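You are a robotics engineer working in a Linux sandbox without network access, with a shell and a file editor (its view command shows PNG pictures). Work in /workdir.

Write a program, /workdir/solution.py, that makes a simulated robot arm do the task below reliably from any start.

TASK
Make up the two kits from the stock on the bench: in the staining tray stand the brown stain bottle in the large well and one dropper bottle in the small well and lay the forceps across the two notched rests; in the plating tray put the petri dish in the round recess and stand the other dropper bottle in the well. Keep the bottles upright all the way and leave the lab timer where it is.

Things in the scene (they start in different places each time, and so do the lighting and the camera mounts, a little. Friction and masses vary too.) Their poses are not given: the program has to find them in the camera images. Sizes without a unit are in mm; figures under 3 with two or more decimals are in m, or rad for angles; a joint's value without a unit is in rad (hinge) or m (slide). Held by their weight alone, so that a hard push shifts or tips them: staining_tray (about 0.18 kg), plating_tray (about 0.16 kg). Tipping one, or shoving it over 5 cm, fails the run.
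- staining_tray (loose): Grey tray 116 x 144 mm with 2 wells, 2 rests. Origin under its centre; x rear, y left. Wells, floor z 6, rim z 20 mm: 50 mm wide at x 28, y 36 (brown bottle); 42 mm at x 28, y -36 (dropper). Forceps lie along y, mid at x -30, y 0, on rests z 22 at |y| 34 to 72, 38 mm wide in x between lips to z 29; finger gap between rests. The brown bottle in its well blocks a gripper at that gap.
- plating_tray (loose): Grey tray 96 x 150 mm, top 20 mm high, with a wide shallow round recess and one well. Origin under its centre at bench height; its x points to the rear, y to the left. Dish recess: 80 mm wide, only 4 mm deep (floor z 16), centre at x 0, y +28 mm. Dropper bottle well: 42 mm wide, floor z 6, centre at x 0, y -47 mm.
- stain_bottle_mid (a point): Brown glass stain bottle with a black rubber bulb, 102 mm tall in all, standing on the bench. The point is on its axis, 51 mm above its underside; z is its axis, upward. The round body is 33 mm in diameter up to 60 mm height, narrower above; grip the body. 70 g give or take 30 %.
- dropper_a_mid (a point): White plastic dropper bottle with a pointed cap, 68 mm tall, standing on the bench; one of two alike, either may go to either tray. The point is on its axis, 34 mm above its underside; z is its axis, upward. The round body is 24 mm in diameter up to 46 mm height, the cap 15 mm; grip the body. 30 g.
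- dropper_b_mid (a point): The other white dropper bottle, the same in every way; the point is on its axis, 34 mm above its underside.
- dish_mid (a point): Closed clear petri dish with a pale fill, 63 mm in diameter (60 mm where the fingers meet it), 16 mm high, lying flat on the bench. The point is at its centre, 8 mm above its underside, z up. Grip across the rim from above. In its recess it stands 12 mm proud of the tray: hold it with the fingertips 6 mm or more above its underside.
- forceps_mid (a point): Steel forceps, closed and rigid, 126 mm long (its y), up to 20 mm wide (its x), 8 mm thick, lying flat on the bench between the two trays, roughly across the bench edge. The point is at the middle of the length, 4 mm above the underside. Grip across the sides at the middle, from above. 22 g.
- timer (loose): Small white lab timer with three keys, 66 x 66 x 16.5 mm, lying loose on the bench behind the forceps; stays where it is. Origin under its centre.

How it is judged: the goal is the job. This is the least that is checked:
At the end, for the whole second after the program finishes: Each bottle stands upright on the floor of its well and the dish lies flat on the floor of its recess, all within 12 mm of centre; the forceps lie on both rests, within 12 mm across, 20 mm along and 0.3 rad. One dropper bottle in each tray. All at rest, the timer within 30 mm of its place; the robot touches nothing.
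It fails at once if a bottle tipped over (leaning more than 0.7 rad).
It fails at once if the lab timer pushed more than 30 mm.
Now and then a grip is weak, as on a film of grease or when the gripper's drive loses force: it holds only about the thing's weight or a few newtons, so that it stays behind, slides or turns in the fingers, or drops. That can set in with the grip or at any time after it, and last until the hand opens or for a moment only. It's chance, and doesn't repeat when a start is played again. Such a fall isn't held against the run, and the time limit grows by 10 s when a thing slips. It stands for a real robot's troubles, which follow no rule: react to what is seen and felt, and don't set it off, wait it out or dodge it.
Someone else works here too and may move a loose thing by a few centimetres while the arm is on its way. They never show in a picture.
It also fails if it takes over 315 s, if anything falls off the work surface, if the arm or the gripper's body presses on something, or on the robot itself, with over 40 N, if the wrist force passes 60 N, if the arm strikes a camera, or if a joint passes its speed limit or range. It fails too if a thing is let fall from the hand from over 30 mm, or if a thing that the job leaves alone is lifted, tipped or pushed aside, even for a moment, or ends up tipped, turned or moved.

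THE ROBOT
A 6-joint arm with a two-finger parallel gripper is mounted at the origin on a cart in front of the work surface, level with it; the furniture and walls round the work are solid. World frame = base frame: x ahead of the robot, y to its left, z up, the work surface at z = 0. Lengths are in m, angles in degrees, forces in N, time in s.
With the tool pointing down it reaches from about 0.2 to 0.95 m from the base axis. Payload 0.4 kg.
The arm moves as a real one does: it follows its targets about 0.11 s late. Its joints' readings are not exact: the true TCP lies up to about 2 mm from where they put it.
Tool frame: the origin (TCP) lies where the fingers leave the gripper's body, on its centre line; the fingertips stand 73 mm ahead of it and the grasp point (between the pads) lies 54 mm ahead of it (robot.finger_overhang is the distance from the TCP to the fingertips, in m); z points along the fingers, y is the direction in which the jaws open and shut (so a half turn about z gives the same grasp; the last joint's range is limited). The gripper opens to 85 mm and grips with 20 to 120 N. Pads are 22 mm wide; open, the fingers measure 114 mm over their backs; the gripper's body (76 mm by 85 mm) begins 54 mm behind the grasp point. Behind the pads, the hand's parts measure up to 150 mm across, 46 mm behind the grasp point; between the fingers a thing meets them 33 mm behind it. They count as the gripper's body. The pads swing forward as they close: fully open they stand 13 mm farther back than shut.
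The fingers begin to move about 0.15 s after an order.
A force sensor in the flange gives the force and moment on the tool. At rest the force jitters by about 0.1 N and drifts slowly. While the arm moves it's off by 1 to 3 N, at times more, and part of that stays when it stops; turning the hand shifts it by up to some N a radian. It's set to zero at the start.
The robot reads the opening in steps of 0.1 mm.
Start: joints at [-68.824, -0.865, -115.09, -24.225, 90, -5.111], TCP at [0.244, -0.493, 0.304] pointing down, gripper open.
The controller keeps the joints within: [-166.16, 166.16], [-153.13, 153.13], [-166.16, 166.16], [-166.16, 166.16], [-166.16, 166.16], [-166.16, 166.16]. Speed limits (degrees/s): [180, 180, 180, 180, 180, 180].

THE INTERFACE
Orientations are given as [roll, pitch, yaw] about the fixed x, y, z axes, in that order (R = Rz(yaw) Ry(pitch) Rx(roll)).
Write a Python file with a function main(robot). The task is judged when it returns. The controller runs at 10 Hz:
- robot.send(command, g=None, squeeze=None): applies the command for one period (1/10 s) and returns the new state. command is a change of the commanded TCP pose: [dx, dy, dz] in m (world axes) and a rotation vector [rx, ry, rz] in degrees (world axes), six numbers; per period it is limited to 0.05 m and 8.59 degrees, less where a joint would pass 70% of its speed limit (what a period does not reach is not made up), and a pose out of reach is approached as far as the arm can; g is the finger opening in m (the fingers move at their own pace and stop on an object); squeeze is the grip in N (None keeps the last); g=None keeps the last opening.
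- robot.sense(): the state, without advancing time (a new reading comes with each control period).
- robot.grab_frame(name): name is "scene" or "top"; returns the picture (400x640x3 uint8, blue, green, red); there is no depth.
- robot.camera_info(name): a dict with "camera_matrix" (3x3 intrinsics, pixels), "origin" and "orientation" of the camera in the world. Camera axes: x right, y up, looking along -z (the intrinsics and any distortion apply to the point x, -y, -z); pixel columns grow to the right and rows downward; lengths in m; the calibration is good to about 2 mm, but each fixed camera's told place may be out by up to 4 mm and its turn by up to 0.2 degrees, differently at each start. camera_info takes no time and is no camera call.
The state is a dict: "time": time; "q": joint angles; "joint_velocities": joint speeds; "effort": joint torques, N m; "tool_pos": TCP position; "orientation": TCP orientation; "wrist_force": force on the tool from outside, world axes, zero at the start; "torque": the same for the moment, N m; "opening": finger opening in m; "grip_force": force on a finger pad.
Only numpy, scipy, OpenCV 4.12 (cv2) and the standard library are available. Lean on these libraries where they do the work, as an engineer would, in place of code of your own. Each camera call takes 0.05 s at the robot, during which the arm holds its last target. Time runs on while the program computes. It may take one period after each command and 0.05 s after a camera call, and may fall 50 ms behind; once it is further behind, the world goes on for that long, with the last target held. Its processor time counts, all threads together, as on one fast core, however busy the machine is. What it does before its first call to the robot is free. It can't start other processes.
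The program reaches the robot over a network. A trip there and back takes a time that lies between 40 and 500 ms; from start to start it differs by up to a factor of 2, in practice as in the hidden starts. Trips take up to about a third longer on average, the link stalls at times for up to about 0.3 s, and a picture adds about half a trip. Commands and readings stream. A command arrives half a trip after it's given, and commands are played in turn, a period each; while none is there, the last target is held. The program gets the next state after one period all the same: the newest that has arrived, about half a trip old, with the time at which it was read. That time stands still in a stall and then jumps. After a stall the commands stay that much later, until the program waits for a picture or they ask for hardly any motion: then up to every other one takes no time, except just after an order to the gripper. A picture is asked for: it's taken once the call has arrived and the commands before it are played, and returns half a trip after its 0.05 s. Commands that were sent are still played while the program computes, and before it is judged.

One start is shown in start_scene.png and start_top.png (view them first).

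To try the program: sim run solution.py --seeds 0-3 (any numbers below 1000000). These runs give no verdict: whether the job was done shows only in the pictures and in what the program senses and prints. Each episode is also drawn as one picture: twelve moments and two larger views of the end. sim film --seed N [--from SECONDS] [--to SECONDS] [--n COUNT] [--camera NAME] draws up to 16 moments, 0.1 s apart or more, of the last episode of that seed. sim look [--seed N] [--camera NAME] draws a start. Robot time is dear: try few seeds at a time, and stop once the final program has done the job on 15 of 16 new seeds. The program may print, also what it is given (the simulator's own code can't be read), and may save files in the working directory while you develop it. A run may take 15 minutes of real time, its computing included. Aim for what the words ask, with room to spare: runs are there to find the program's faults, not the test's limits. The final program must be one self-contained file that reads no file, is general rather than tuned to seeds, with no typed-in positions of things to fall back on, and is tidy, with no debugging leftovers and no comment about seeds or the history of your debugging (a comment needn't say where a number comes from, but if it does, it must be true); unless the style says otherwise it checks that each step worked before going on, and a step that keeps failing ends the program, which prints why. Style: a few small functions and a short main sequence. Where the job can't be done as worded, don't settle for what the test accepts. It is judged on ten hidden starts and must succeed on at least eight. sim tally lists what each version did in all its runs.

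View /workdir/start_scene.png

View /workdir/start_top.png

```bash
cd /workdir; ls -la; sim --help; sim run --help; sim look --help; sim film --help; nproc; python3 -V
```

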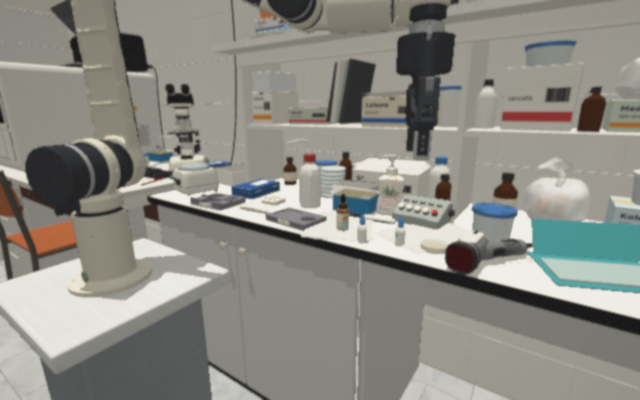

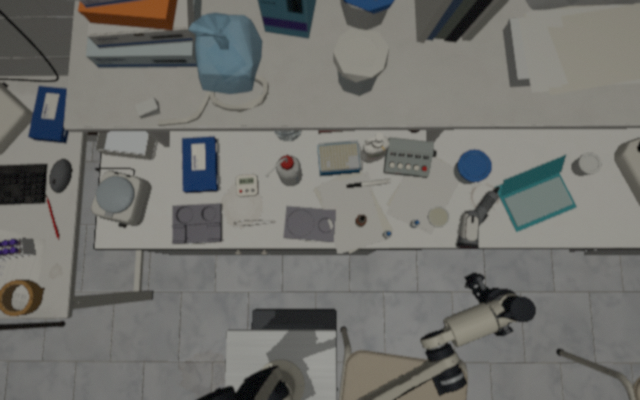

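```text
total 628
drwxr-xr-x  3 agent agent   4096 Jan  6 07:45 .
drwxr-xr-x 23 root  root    4096 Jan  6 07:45 ..
drwxr-xr-x  2 agent agent   4096 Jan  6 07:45 pics
-rw-r--r--  1 agent agent 323591 Jan  1  1970 start_scene.png
-rw-r--r--  1 agent agent 301601 Jan  1  1970 start_top.png
usage: sim [-h] {run,look,film,tally} ...

positional arguments:
  {run,look,film,tally}

options:
  -h, --help            show this help message and exit
usage: sim run [-h] [--seeds SEEDS] [--film] program

positional arguments:
  program

options:
  -h, --help     show this help message and exit
  --seeds SEEDS
  --film
usage: sim look [-h] [--seed SEED] [--camera CAMERA]

options:
  -h, --help       show this help message and exit
  --seed SEED
  --camera CAMERA
usage: sim film [-h] [--seed SEED] [--from START] [--to STOP] [--n N]
                [--camera CAMERA]

options:
  -h, --help       show this help message and exit
  --seed SEED
  --from START
  --to STOP
  --n N
  --camera CAMERA
4
Python 3.13.15
```

```bash
cd /workdir; mkdir -p dev; cat > dev/probe.py <<'E'
import numpy as np, cv2, pickle, time
def main(robot):
    s=robot.sense(); print(s)
    d={}
    for n in ("scene","top"):
        d[n+'_info']=robot.camera_info(n); print(d[n+'_info'])
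        d[n]=[robot.grab_frame(n) for _ in range(4)]
        print(robot.sense()['time'])
    print([a for a in dir(robot) if not a.startswith('_')], robot.finger_overhang)
    pickle.dump(d,open('/workdir/dev/p_%d.pkl'%int(time.time()*1000),'wb'))
E
sim run dev/probe.py --seeds 0-1; ls dev pics; sim look --seed 2 --camera top; ls pics
```

```text
seed 0: ran (7.82 s)
  peaks (forces smoothed over 0.04 s; joint_speed as a share of its limit): {'wrist_N': 0.64, 'joint_speed': 0.0}
  printed:
    {'time': 0.0, 'q': array([ -68.82241554,   -0.75982778, -115.2968828 ,  -23.9992442 ,
             90.00138833,   -5.11121098]), 'joint_velocities': array([ 0.08057443, -0.0658714 , -0.12629683, -0.13979449, -0.13042707,
            0.00945827]), 'effort': array([ 1.41687180e-02, -1.28293477e+01,  1.35872710e+01, -2.82957779e+00,
           -4.25226515e-03,  7.00194445e-03]), 'tool_pos': array([ 0.24303174, -0.49168278,  0.30025733]), 'orientation': array([-179.95070266,    0.53554855,  -63.71098066]), 'wrist_force': array([0., 0., 0.]), 'torque': array([-3.80336586e-05, -5.35145728e-04,  3.23715216e-04]), 'grip_force': 0.0, 'opening': 0.08535}
    {'camera_matrix': array([[338.26442403,   0.        , 316.46472137],
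           [  0.        , 338.26442403, 201.17366069],
           [  0.        ,   0.        ,   1.        ]]), 'origin': array([-0.2414189 , -0.65183008,  0.27486611]), 'orientation': array([ 76.59223972,   1.72778445, -54.14763105])}
    3.0
    {'camera_matrix': array([[457.50973755,   0.        , 314.55756237],
           [  0.        , 457.50973755, 204.90029547],
           [  0.        ,   0.        ,   1.        ]]), 'origin': array([ 0.33041754, -0.08462708,  1.3632811 ]), 'orientation': array([  7.84920265,  -0.12488803, -89.76739995])}
    6.2583
    ['IKError', 'camera_info', 'finger_overhang', 'grab_frame', 'send', 'sense'] 0.0726
seed 1: ran (7.56 s)
  peaks (forces smoothed over 0.04 s; joint_speed as a share of its limit): {'wrist_N': 0.64, 'joint_speed': 0.0}
  printed:
    {'time': 0.0, 'q': array([ -68.82222199,   -0.7596504 , -115.29715273,  -23.99943686,
             90.00144301,   -5.11069903]), 'joint_velocities': array([-0.02777859,  0.01050993, -0.103187  , -0.08110379,  0.17108558,
            0.1461749 ]), 'effort': array([  0.01795254, -12.85222842,  13.59590701,  -2.82698652,
             0.01502925,   0.01627127]), 'tool_pos': array([ 0.24303325, -0.49168121,  0.3002536 ]), 'orientation': array([-179.9506303 ,    0.53579776,  -63.71129887]), 'wrist_force': array([0., 0., 0.]), 'torque': array([0.00620264, 0.00413486, 0.00233722]), 'grip_force': 0.0, 'opening': 0.08535}
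    {'camera_matrix': array([[338.26442403,   0.        , 316.46472137],
           [  0.        , 338.26442403, 201.17366069],
           [  0.        ,   0.        ,   1.        ]]), 'origin': array([-0.22611302, -0.63402943,  0.27945068]), 'orientation': array([ 76.32319496,   0.2004604 , -54.02674213])}
    2.9
    {'camera_matrix': array([[457.50973755,   0.        , 314.55756237],
           [  0.        , 457.50973755, 204.90029547],
           [  0.        ,   0.        ,   1.        ]]), 'origin': array([ 0.33266733, -0.09607264,  1.36038533]), 'orientation': array([  6.43684981,  -0.33136272, -91.10452204])}
    6.0167
    ['IKError', 'camera_info', 'finger_overhang', 'grab_frame', 'send', 'sense'] 0.0726
2 run
dev:
p_1799221591962.pkl
p_1799221592120.pkl
probe.py

pics:
picture: /workdir/pics/look_1.png
look_1.png
```

```bash
cd /workdir; cat > dev/z.py <<'E'
import pickle,glob,cv2,numpy as np
for i,f in enumerate(sorted(glob.glob('dev/p_*.pkl'))):
    d=pickle.load(open(f,'rb'))
    t=np.array(d['top'],float); s=np.array(d['scene'],float)
    print(t.std(0,ddof=1).mean(), s.std(0,ddof=1).mean())
    a=cv2.resize(d['top'][0][140:270,150:490],None,fx=4.5,fy=4.5,interpolation=cv2.INTER_CUBIC)
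    b=cv2.resize(d['scene'][0][160:290,160:500],None,fx=4.5,fy=4.5,interpolation=cv2.INTER_CUBIC)
    cv2.imwrite(f'dev/z{i}.png',np.vstack([a,b]))
E
python3 dev/z.py
```

View /workdir/dev/z0.png

View /workdir/dev/z1.png

View /workdir/pics/look_1.png

```text
0.7311324072790627 0.750795432121546
0.7170807768457571 0.7395780959541046
```

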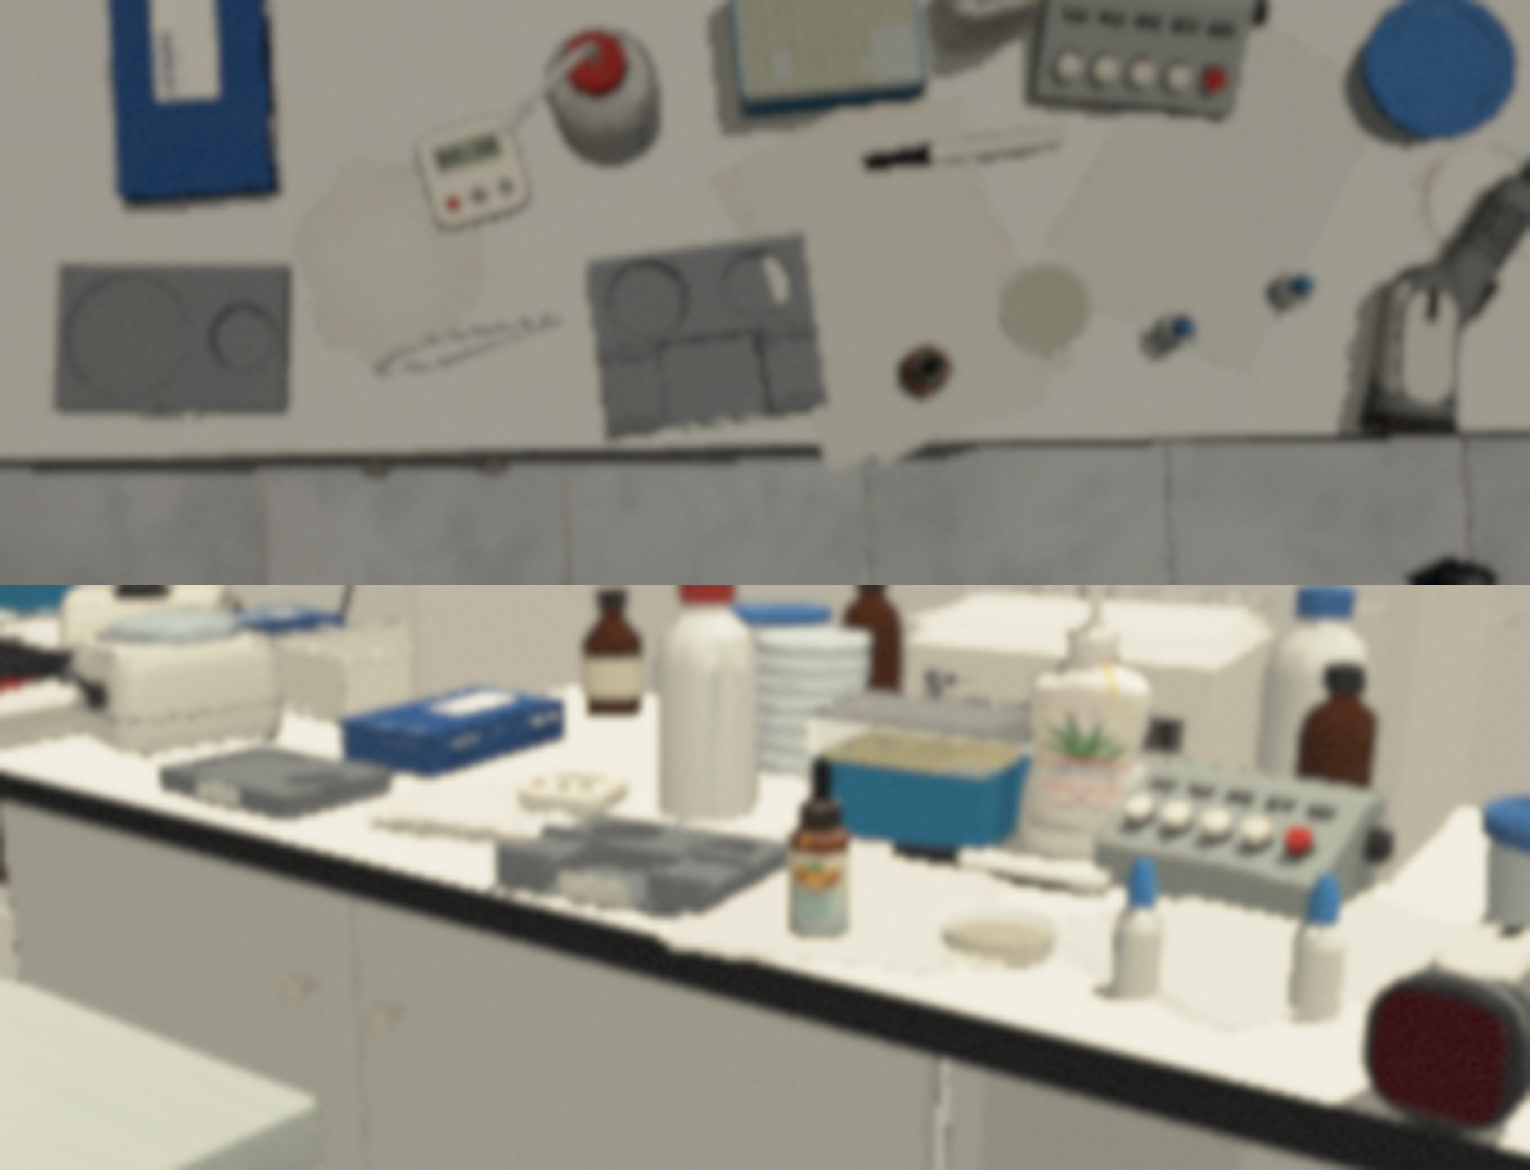

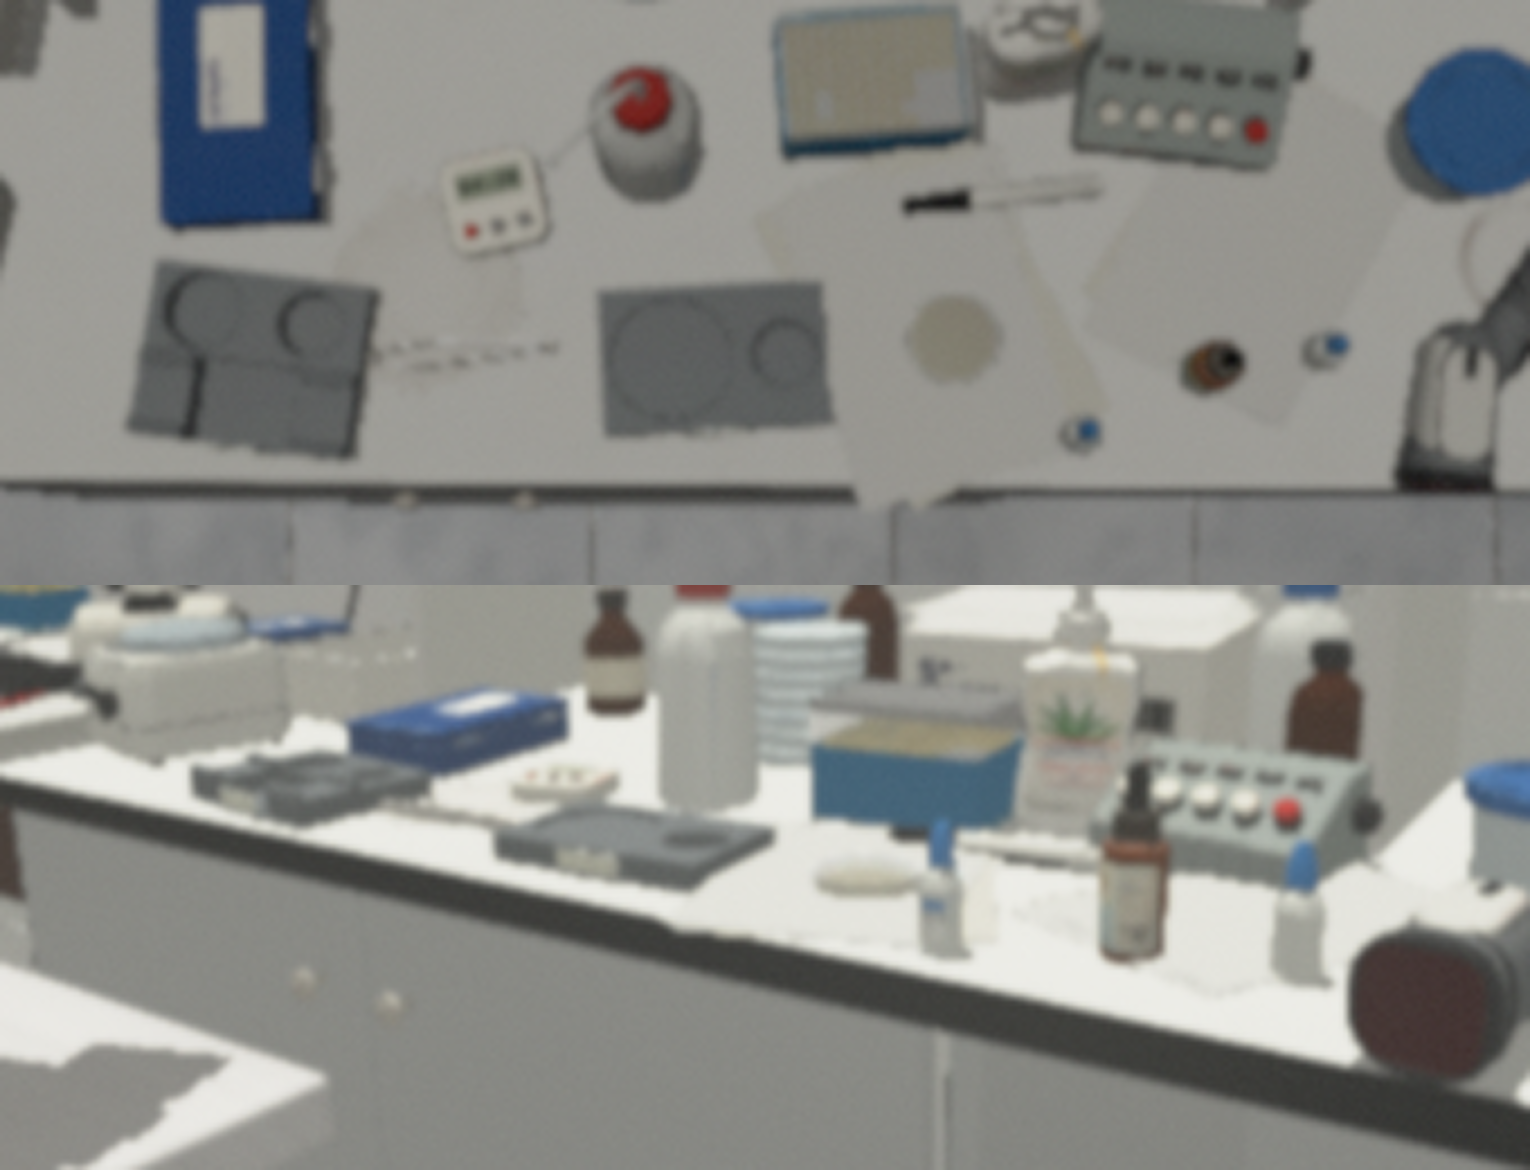

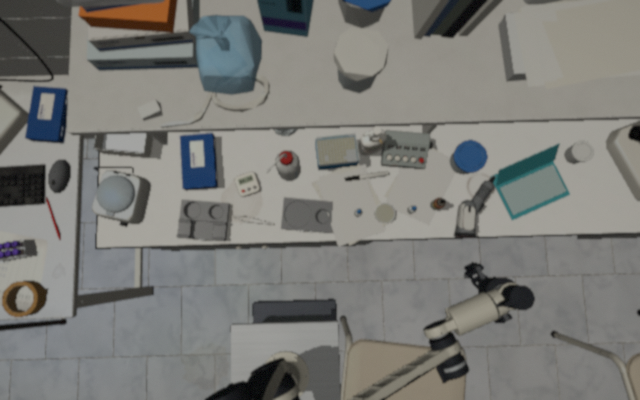

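```bash
cd /workdir; mkdir -p dev/starts; mv dev/p_*.pkl dev/starts/; cat > dev/probe.py <<'E'
import numpy as np, cv2, pickle, time
def main(robot):
    d={}
    for n,k in (("scene",1),("top",2)):
        d[n+'_info']=robot.camera_info(n)
        d[n]=[robot.grab_frame(n) for _ in range(k)]
    f='/workdir/dev/starts/p_%d.pkl'%int(time.time()*1e6)
    print(f)
    pickle.dump(d,open(f,'wb'))
E
sim run dev/probe.py --seeds 2-15 > dev/log; grep -E "seed|pkl" dev/log | paste - - | awk '{print $2,$4,$NF}' | while read s t f; do mv $f dev/starts/s$(printf %03d ${s%:}).pkl; echo $s $t; done; cd dev/starts; a=(p_*); mv ${a[0]} s000.pkl; mv ${a[1]} s001.pkl; ls
cd /workdir; cat > dev/common.py <<'E'
import pickle,glob,cv2,numpy as np
from scipy.spatial.transform import Rotation as Rot
def load():
    return [pickle.load(open(f,'rb')) for f in sorted(glob.glob('/workdir/dev/starts/s*.pkl'))]
def proj(info,P):
    R=Rot.from_euler('xyz',info['orientation'],degrees=True).as_matrix()
    c=(P-info['origin'])@R*[1,-1,-1]
    u=c@info['camera_matrix'].T
    return u[...,:2]/u[...,2:]
def ortho(img,info,z=0,x0=.30,x1=.62,y0=-.62,y1=.36,r=.001):
    X,Y=np.meshgrid(np.arange(x1,x0,-r),np.arange(y1,y0,-r),indexing='ij')
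    uv=proj(info,np.dstack([X,Y,X*0+z])).astype(np.float32)
    return cv2.remap(img,uv[...,0],uv[...,1],cv2.INTER_CUBIC)
E
cat > dev/z.py <<'E'
from common import *
D=load()
o=[ortho(d['top'][0],d['top_info']) for d in D]
for k in range(2):
    cv2.imwrite(f'dev/z{k}.png',np.vstack([np.hstack(o[8*k+2*i:8*k+2*i+2]) for i in range(4)]))
o=[cv2.resize(d['scene'][0][170:280,170:500],None,fx=3,fy=3,interpolation=cv2.INTER_CUBIC) for d in D]
cv2.imwrite(f'dev/z2.png',np.vstack([np.hstack(o[8+2*i:8+2*i+2]) for i in range(4)]))
E
python3 dev/z.py
```

View /workdir/dev/z0.png

View /workdir/dev/z1.png

View /workdir/dev/z2.png

```text
2: (3.73
3: (3.16
4: (3.06
5: (3.72
6: (3.1
7: (3.73
8: (3.77
9: (3.05
10: (2.92
11: (3.68
12: (3.17
13: (2.98
14: (3.48
15: (3.74
s000.pkl
s001.pkl
s002.pkl
s003.pkl
s004.pkl
s005.pkl
s006.pkl
s007.pkl
s008.pkl
s009.pkl
s010.pkl
s011.pkl
s012.pkl
s013.pkl
s014.pkl
s015.pkl
```

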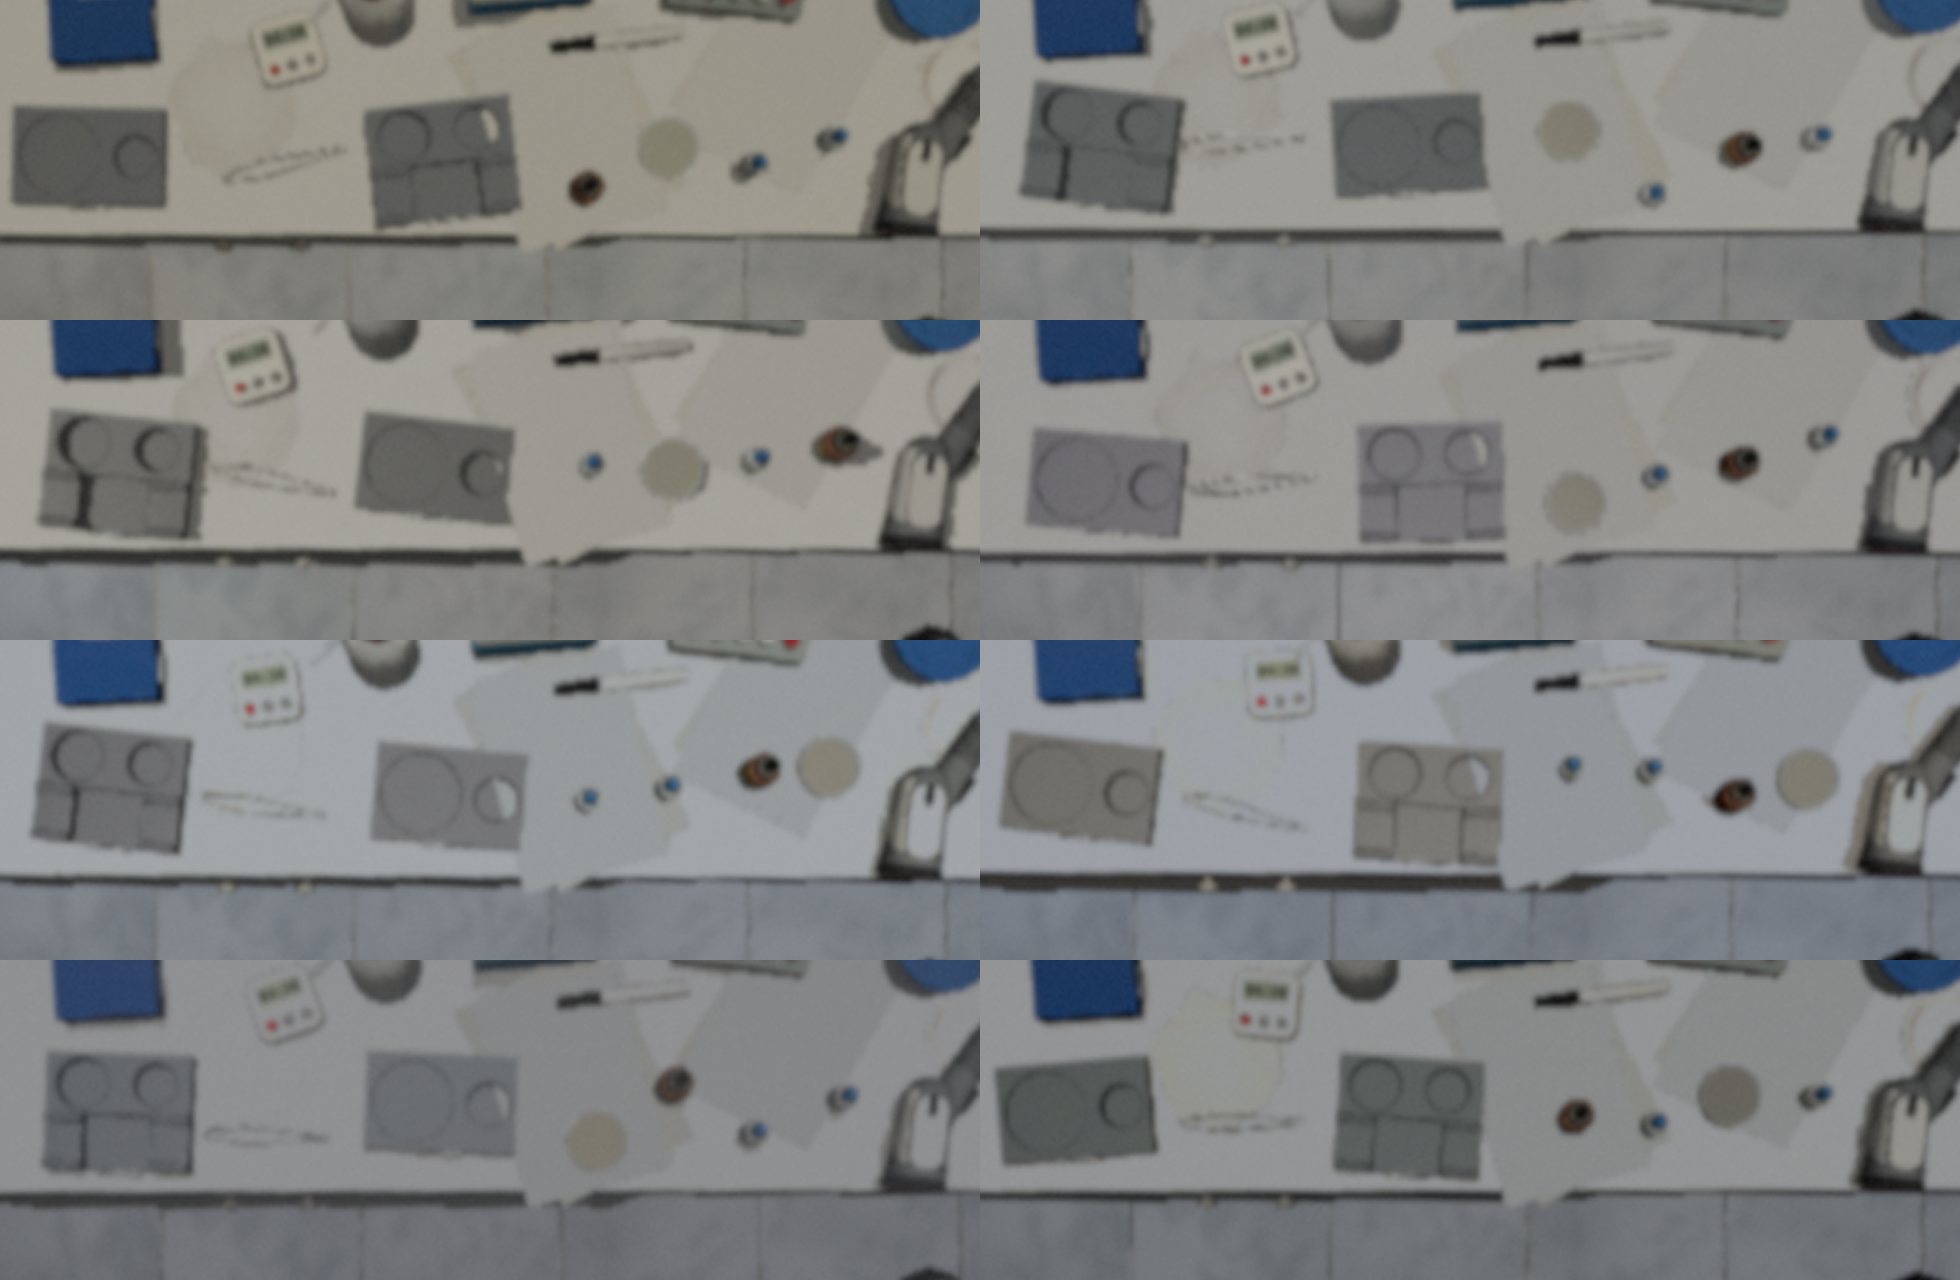

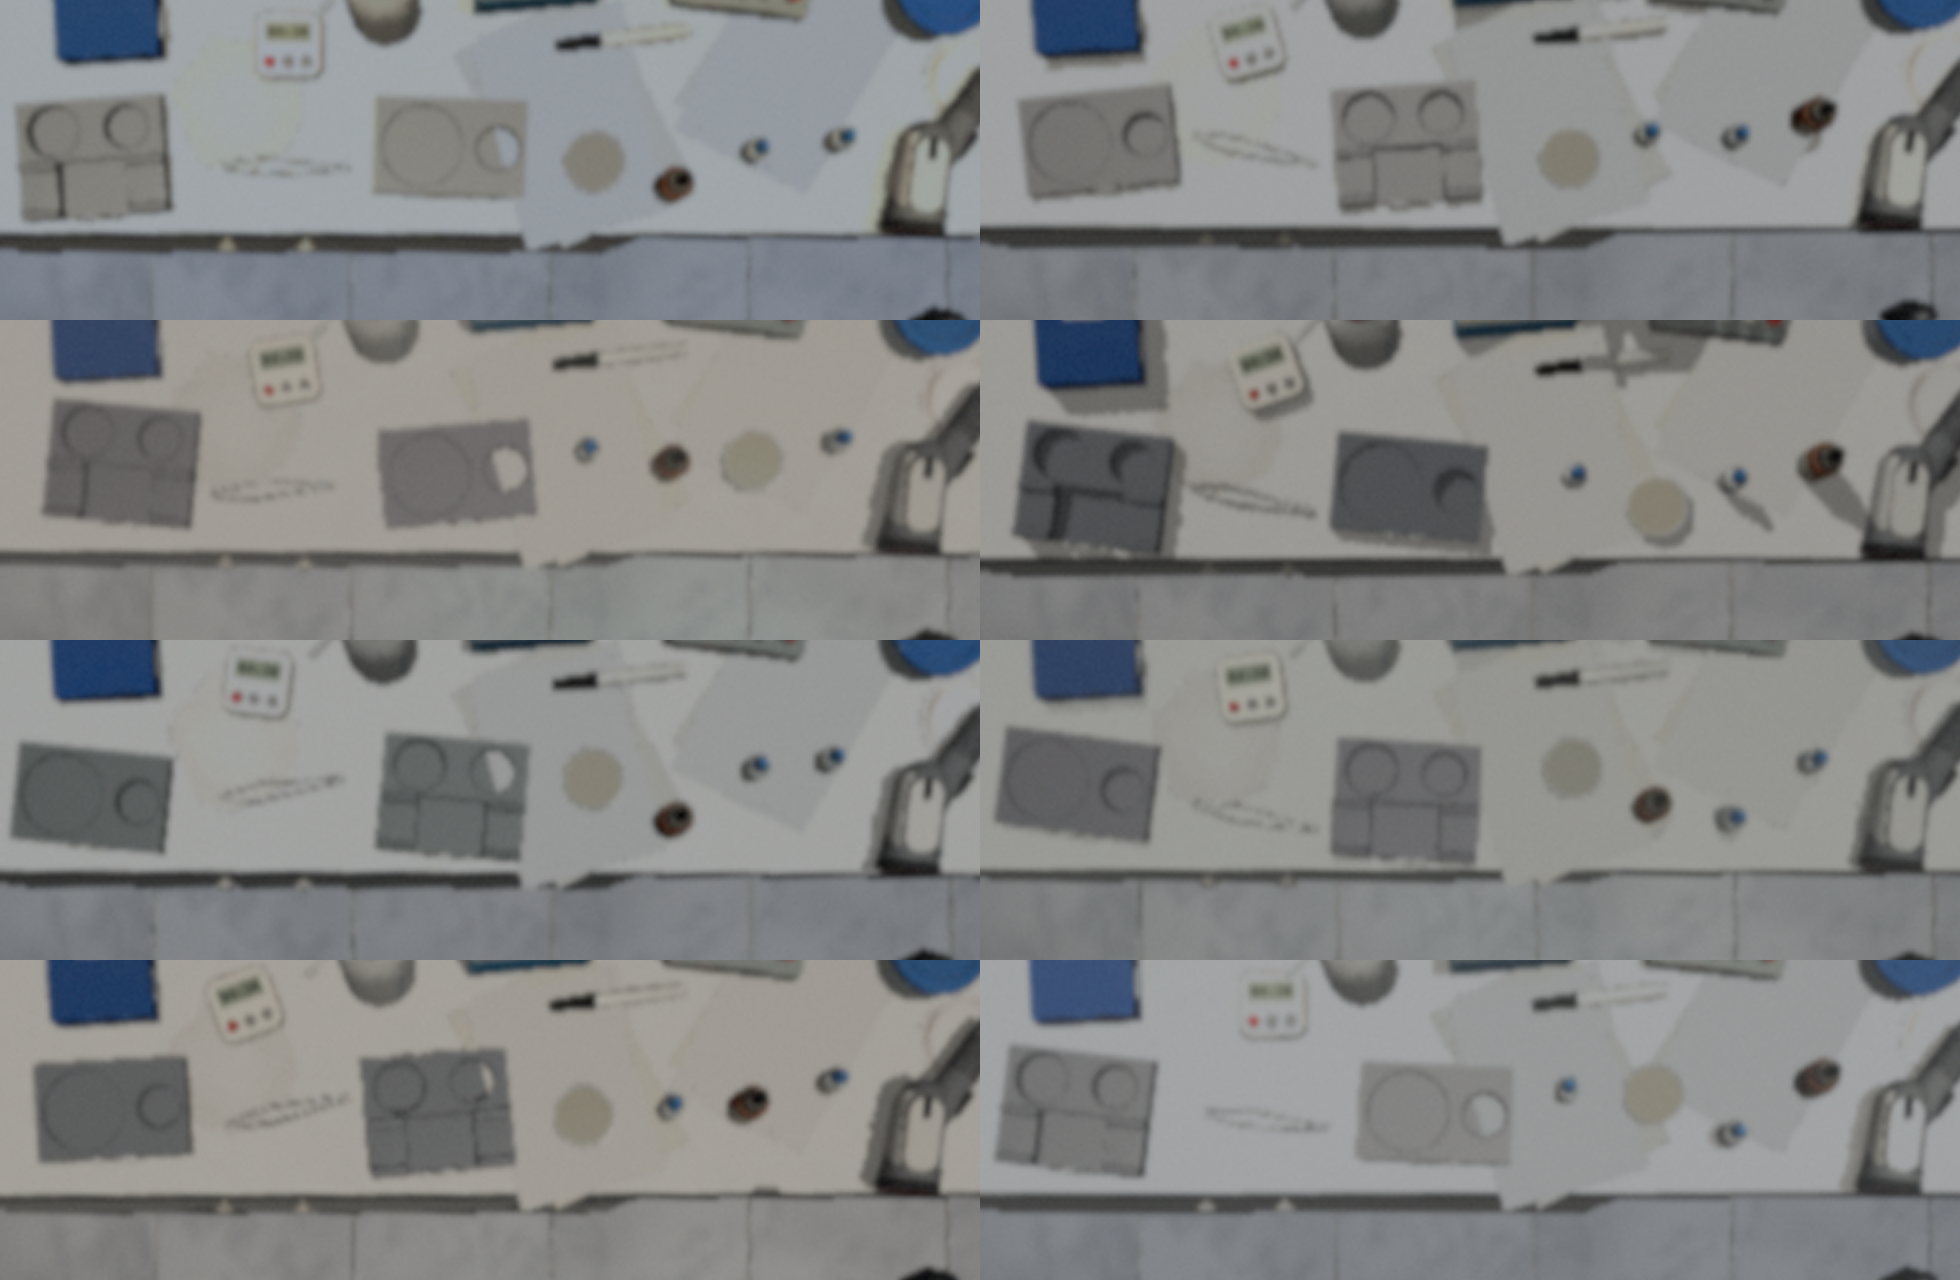

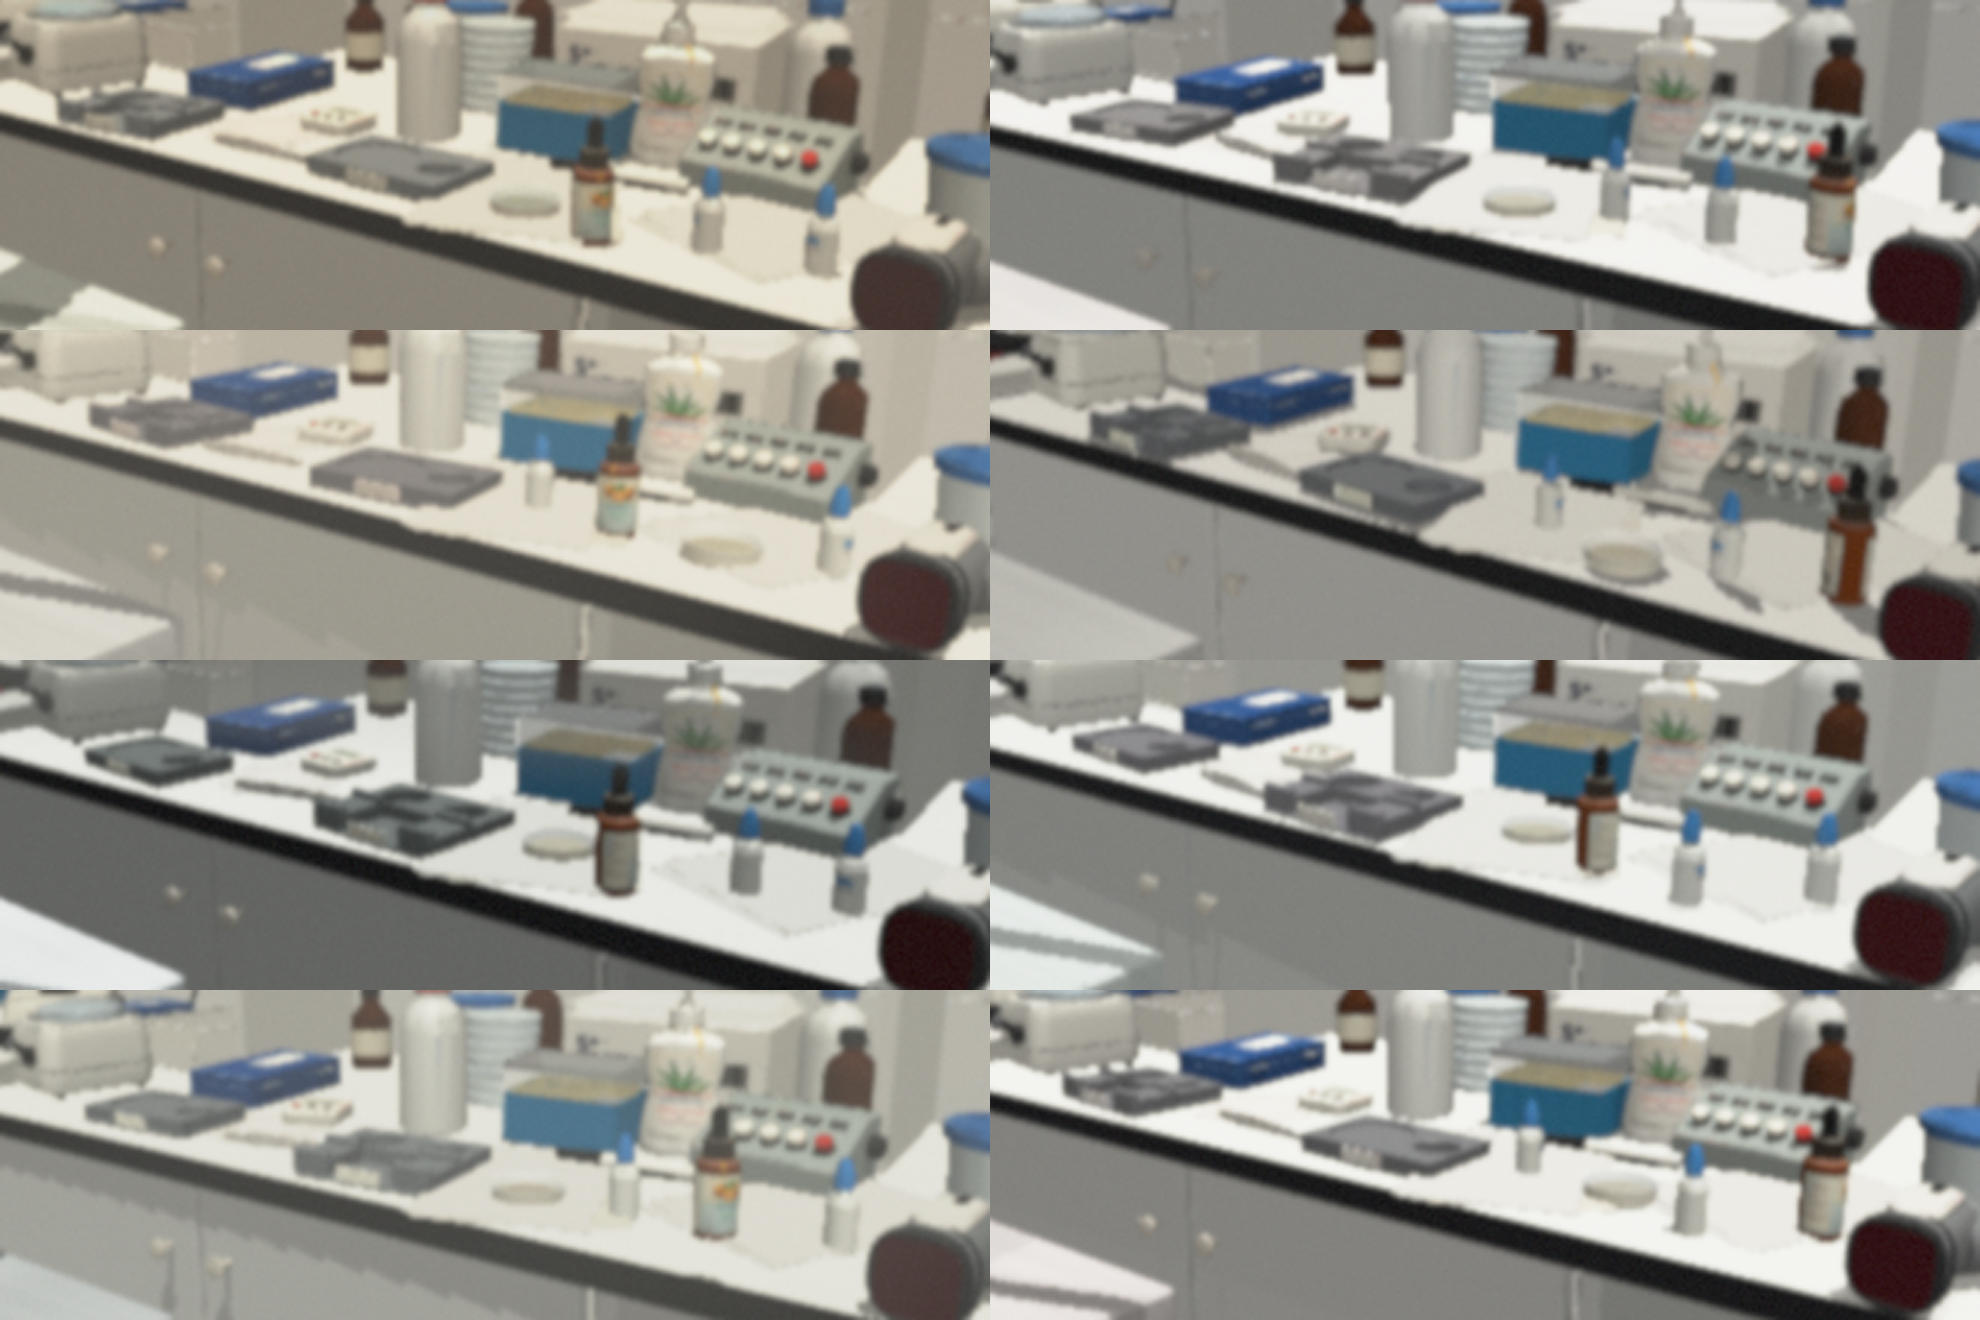

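```bash
cd /workdir; cat > dev/z.py <<'E'
from common import *
D=load(); d=D[0]
for n in ('top','scene'):
    im=cv2.resize(d[n][0],None,fx=2.5,fy=2.5,interpolation=cv2.INTER_CUBIC)
    for u in range(0,640,40): cv2.putText(im,str(u),(int(u*2.5),12),0,.4,(0,0,255)); cv2.line(im,(int(u*2.5),0),(int(u*2.5),20),(0,0,255))
    for v in range(0,400,40): cv2.putText(im,str(v),(0,int(v*2.5)),0,.4,(0,0,255)); cv2.line(im,(0,int(v*2.5)),(30,int(v*2.5)),(0,0,255))
    cv2.imwrite(f'dev/{n}.png',im)
E
python3 dev/z.py
```

View /workdir/dev/top.png

View /workdir/dev/scene.png

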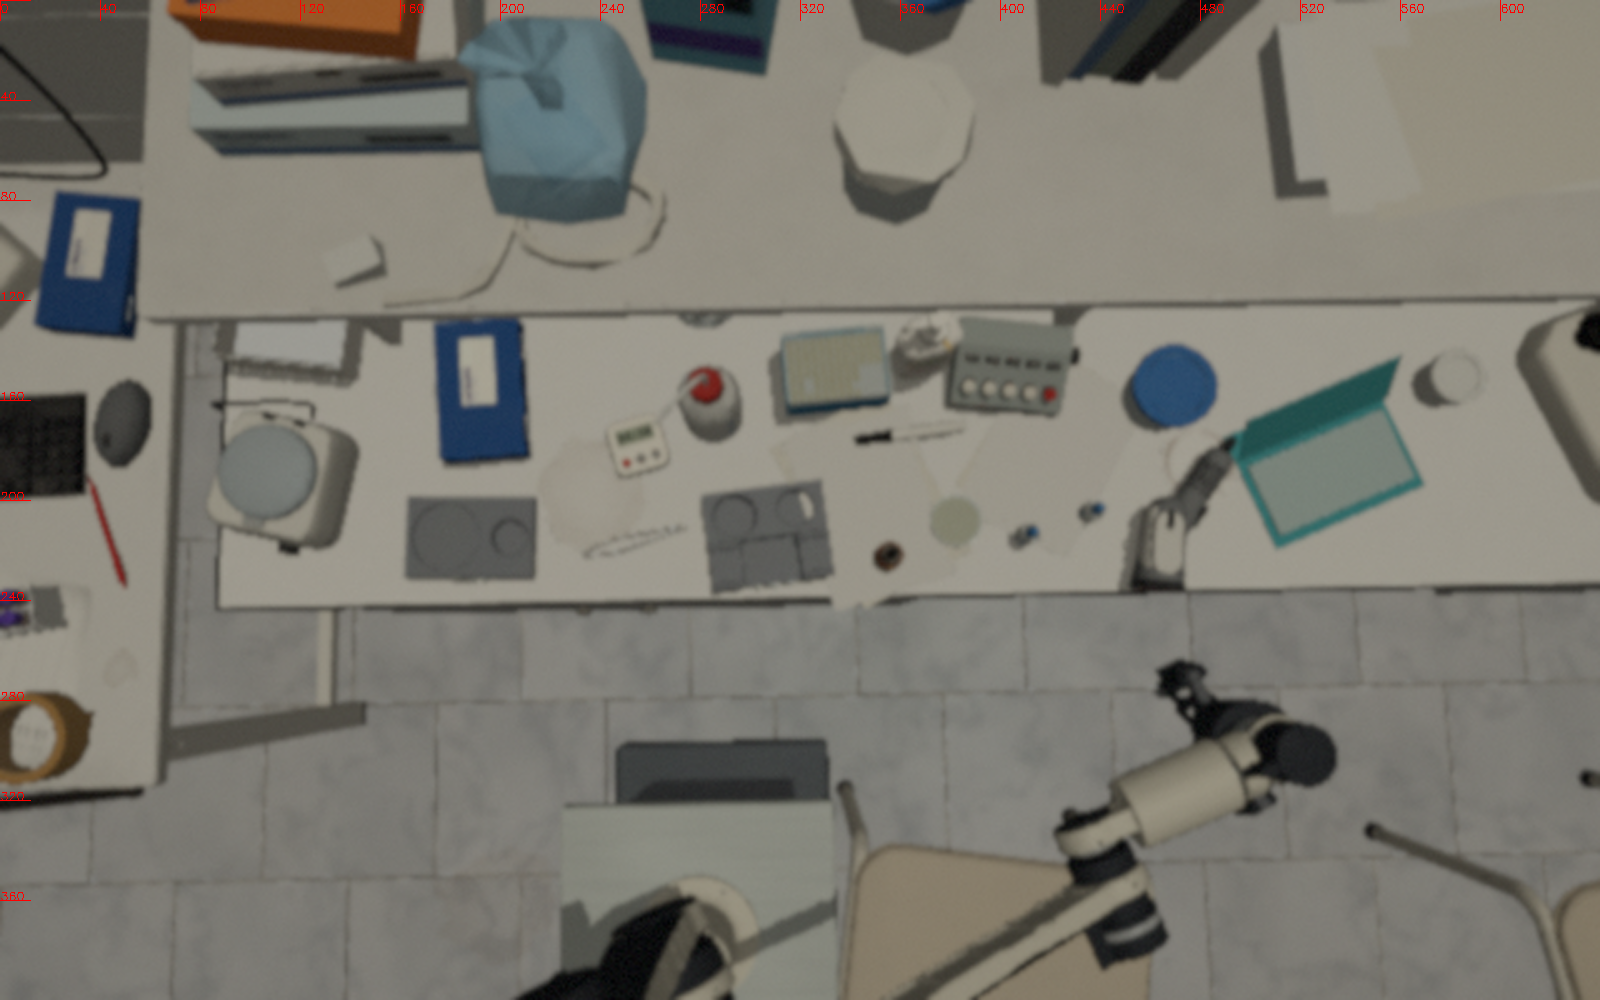

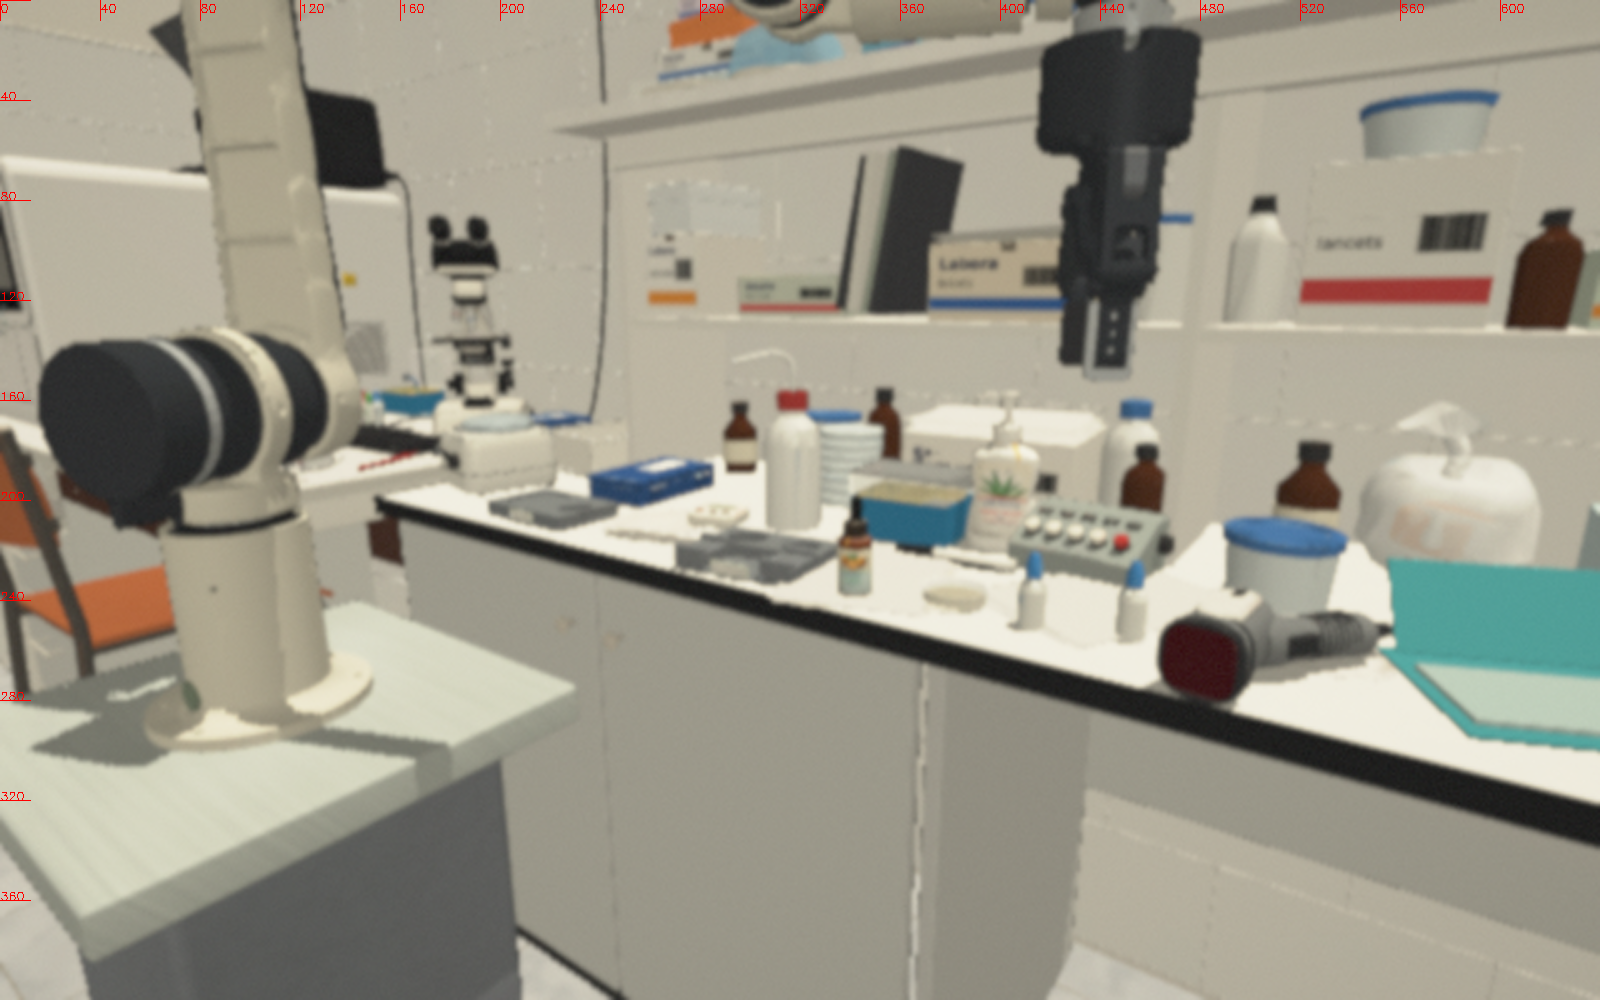

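```bash
cd /workdir; cat >> dev/common.py <<'E'
def ray(info,uv):
    R=Rot.from_euler('xyz',info['orientation'],degrees=True).as_matrix()
    d=R@(np.linalg.solve(info['camera_matrix'],[uv[0],uv[1],1])*[1,-1,-1]); return info['origin'],d/np.linalg.norm(d)
def tri(d,t,s):
    (a,u),(b,v)=ray(d['top_info'],t),ray(d['scene_info'],s)
    k=np.linalg.lstsq(np.c_[u,-v],b-a,rcond=None)[0]
    return ((a+k[0]*u+b+k[1]*v)/2).round(4), np.linalg.norm(a+k[0]*u-b-k[1]*v).round(4)
E
cat > dev/z.py <<'E'
from common import *
D=load(); d=D[0]
for n,t,s in [('shelf',(145,320),(553,130)),('washcap',(705,385),(792,395)),('spout',(655,415),(735,360)),('cap',(1030,533),(1035,565)),('cap2',(1098,510),(1135,577)),('bulb',(892,553),(857,505)),('dryer',(1163,520),(1240,592)),('soap',(925,335),(1010,395))]:
    print(n,tri(d,np.array(t)/2.5-.3,np.array(s)/2.5-.3))
print(proj(d['scene_info'],np.array([[.243,-.4917,.3003],[.243,-.4917,.24],[.243,-.4917,.4]]))*2.5)
E
python3 dev/z.py
```

```text
shelf (array([0.5925, 0.378 , 0.5073]), np.float64(0.0174))
washcap (array([ 0.6085, -0.0235,  0.164 ]), np.float64(0.0071))
spout (array([0.5667, 0.0275, 0.207 ]), np.float64(0.0017))
cap (array([ 0.4539, -0.3903,  0.0548]), np.float64(0.0117))
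cap2 (array([ 0.4781, -0.4686,  0.0528]), np.float64(0.0077))
bulb (array([ 0.4314, -0.226 ,  0.0896]), np.float64(0.0091))
dryer (array([ 0.4651, -0.5448,  0.0585]), np.float64(0.0145))
soap (array([ 0.6608, -0.269 ,  0.172 ]), np.float64(0.0279))
[[1095.75241473  255.27750876]
 [1086.68606498  370.83703661]
 [1112.08819455   47.06195851]]
```

```bash
cd /workdir; cat > dev/z.py <<'E'
from common import *
from scipy import ndimage as ni
D=load()
def blue(im):
    f=im.astype(float)+5; return np.log(f[...,0]/f[...,2])
for i,d in enumerate(D):
    b=blue(ortho(d['top'][0],d['top_info'],.057)); b-=np.median(b); b[:70]=0; b[:,880:]=0;b[:,:300]=0
    out=[]
    for k in range(2):
        r,c=np.unravel_index(ni.gaussian_filter(b,3).argmax(),b.shape)
        w=np.clip(b[r-12:r+13,c-12:c+13]-b[r,c]*.3,0,None); m=ni.center_of_mass(w); pk=b[r,c]; b[r-20:r+20,c-20:c+20]=0
        P=np.array([.62-(r-12+m[0])/1e3,.36-(c-12+m[1])/1e3,.057])
        t=proj(d['top_info'],P); s=proj(d['scene_info'],P); u,v=s.round().astype(int)
        w=blue(d['scene'][0])[v-7:v+8,u-8:u+9]; w=np.clip(w-np.median(w)-.2,0,None); m=ni.center_of_mass(w); s2=np.array([u-8+m[1],v-7+m[0]])
        out.append(f"{P[:2].round(3)} pk {pk:.2f} ds {(s2-s).round(1)} z {tri(d,t,s2)[0][2]:.4f}")
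    print(i,*out)
# straightness
for d in D[:4]:
    g=d['top'][0].astype(float).mean(2); xs=np.arange(95,635,5); ys=[]
    for x in xs:
        col=ni.gaussian_filter1d(g[228:255,x-2:x+3].mean(1),1,order=1); k=col.argmin(); k=min(max(k,1),25); ys.append(228+k+.5*(col[k-1]-col[k+1])/(col[k-1]-2*col[k]+col[k+1]))
    ys=np.array(ys); ok=np.ones(len(xs),bool)
    for _ in range(5): p=np.polyfit((xs[ok]-315)/300,ys[ok],2); r=ys-np.polyval(p,(xs-315)/300); ok=abs(r)<max(.6,1.5*r[ok].std())
    print(p)
    g=d['scene'][0].astype(float).mean(2); xs=np.arange(170,635,5); ys=[]
    for x in xs:
        y0=int(proj(d['scene_info'],np.array([[.383,y,0] for y in np.linspace(.5,-.9,400)])).T[1][np.abs(proj(d['scene_info'],np.array([[.383,y,0] for y in np.linspace(.5,-.9,400)])).T[0]-x).argmin()])-8
        col=ni.gaussian_filter1d(g[y0:y0+17,x],1,order=1); k=col.argmin(); k=min(max(k,1),15); ys.append(y0+k+.5*(col[k-1]-col[k+1])/(col[k-1]-2*col[k]+col[k+1]))
    ys=np.array(ys); ok=np.ones(len(xs),bool)
    for _ in range(5): p=np.polyfit((xs[ok]-315)/300,ys[ok],2); r=ys-np.polyval(p,(xs-315)/300); ok=abs(r)<max(.6,1.5*r[ok].std())
    print('  scene',p)
E
python3 dev/z.py
```

```text
0 [ 0.453 -0.387] pk 0.93 ds [4.3 0.7] z 0.0550 [ 0.478 -0.464] pk 0.81 ds [4.4 1.1] z 0.0543
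1 [ 0.424 -0.307] pk 0.94 ds [ 0.5 -4. ] z 0.0661 [ 0.48  -0.467] pk 0.79 ds [2.  0.7] z 0.0551
 ** On entry to DLASCL parameter number  4 had an illegal value
 ** On entry to DLASCL parameter number  4 had an illegal value
 ** On entry to DLASCL parameter number  4 had an illegal value
 ** On entry to DLASCL parameter number  4 had an illegal value
 ** On entry to DLASCL parameter number  5 had an illegal value
 ** On entry to DLASCL parameter number  4 had an illegal value
scipy/ndimage/_measurements.py:1550: RuntimeWarning: invalid value encountered in scalar divide
  results = [sum_labels(input * grids[dir].astype(float), labels, index) / normalizer
Traceback (most recent call last):
  File "/workdir/dev/z.py", line 15, in <module>
    out.append(f"{P[:2].round(3)} pk {pk:.2f} ds {(s2-s).round(1)} z {tri(d,t,s2)[0][2]:.4f}")
                                                                      ~~~^^^^^^^^
  File "/workdir/dev/common.py", line 19, in tri
    k=np.linalg.lstsq(np.c_[u,-v],b-a,rcond=None)[0]
      ~~~~~~~~~~~~~~~^^^^^^^^^^^^^^^^^^^^^^^^^^^^
numpy.linalg.LinAlgError: SVD did not converge in Linear Least Squares
```

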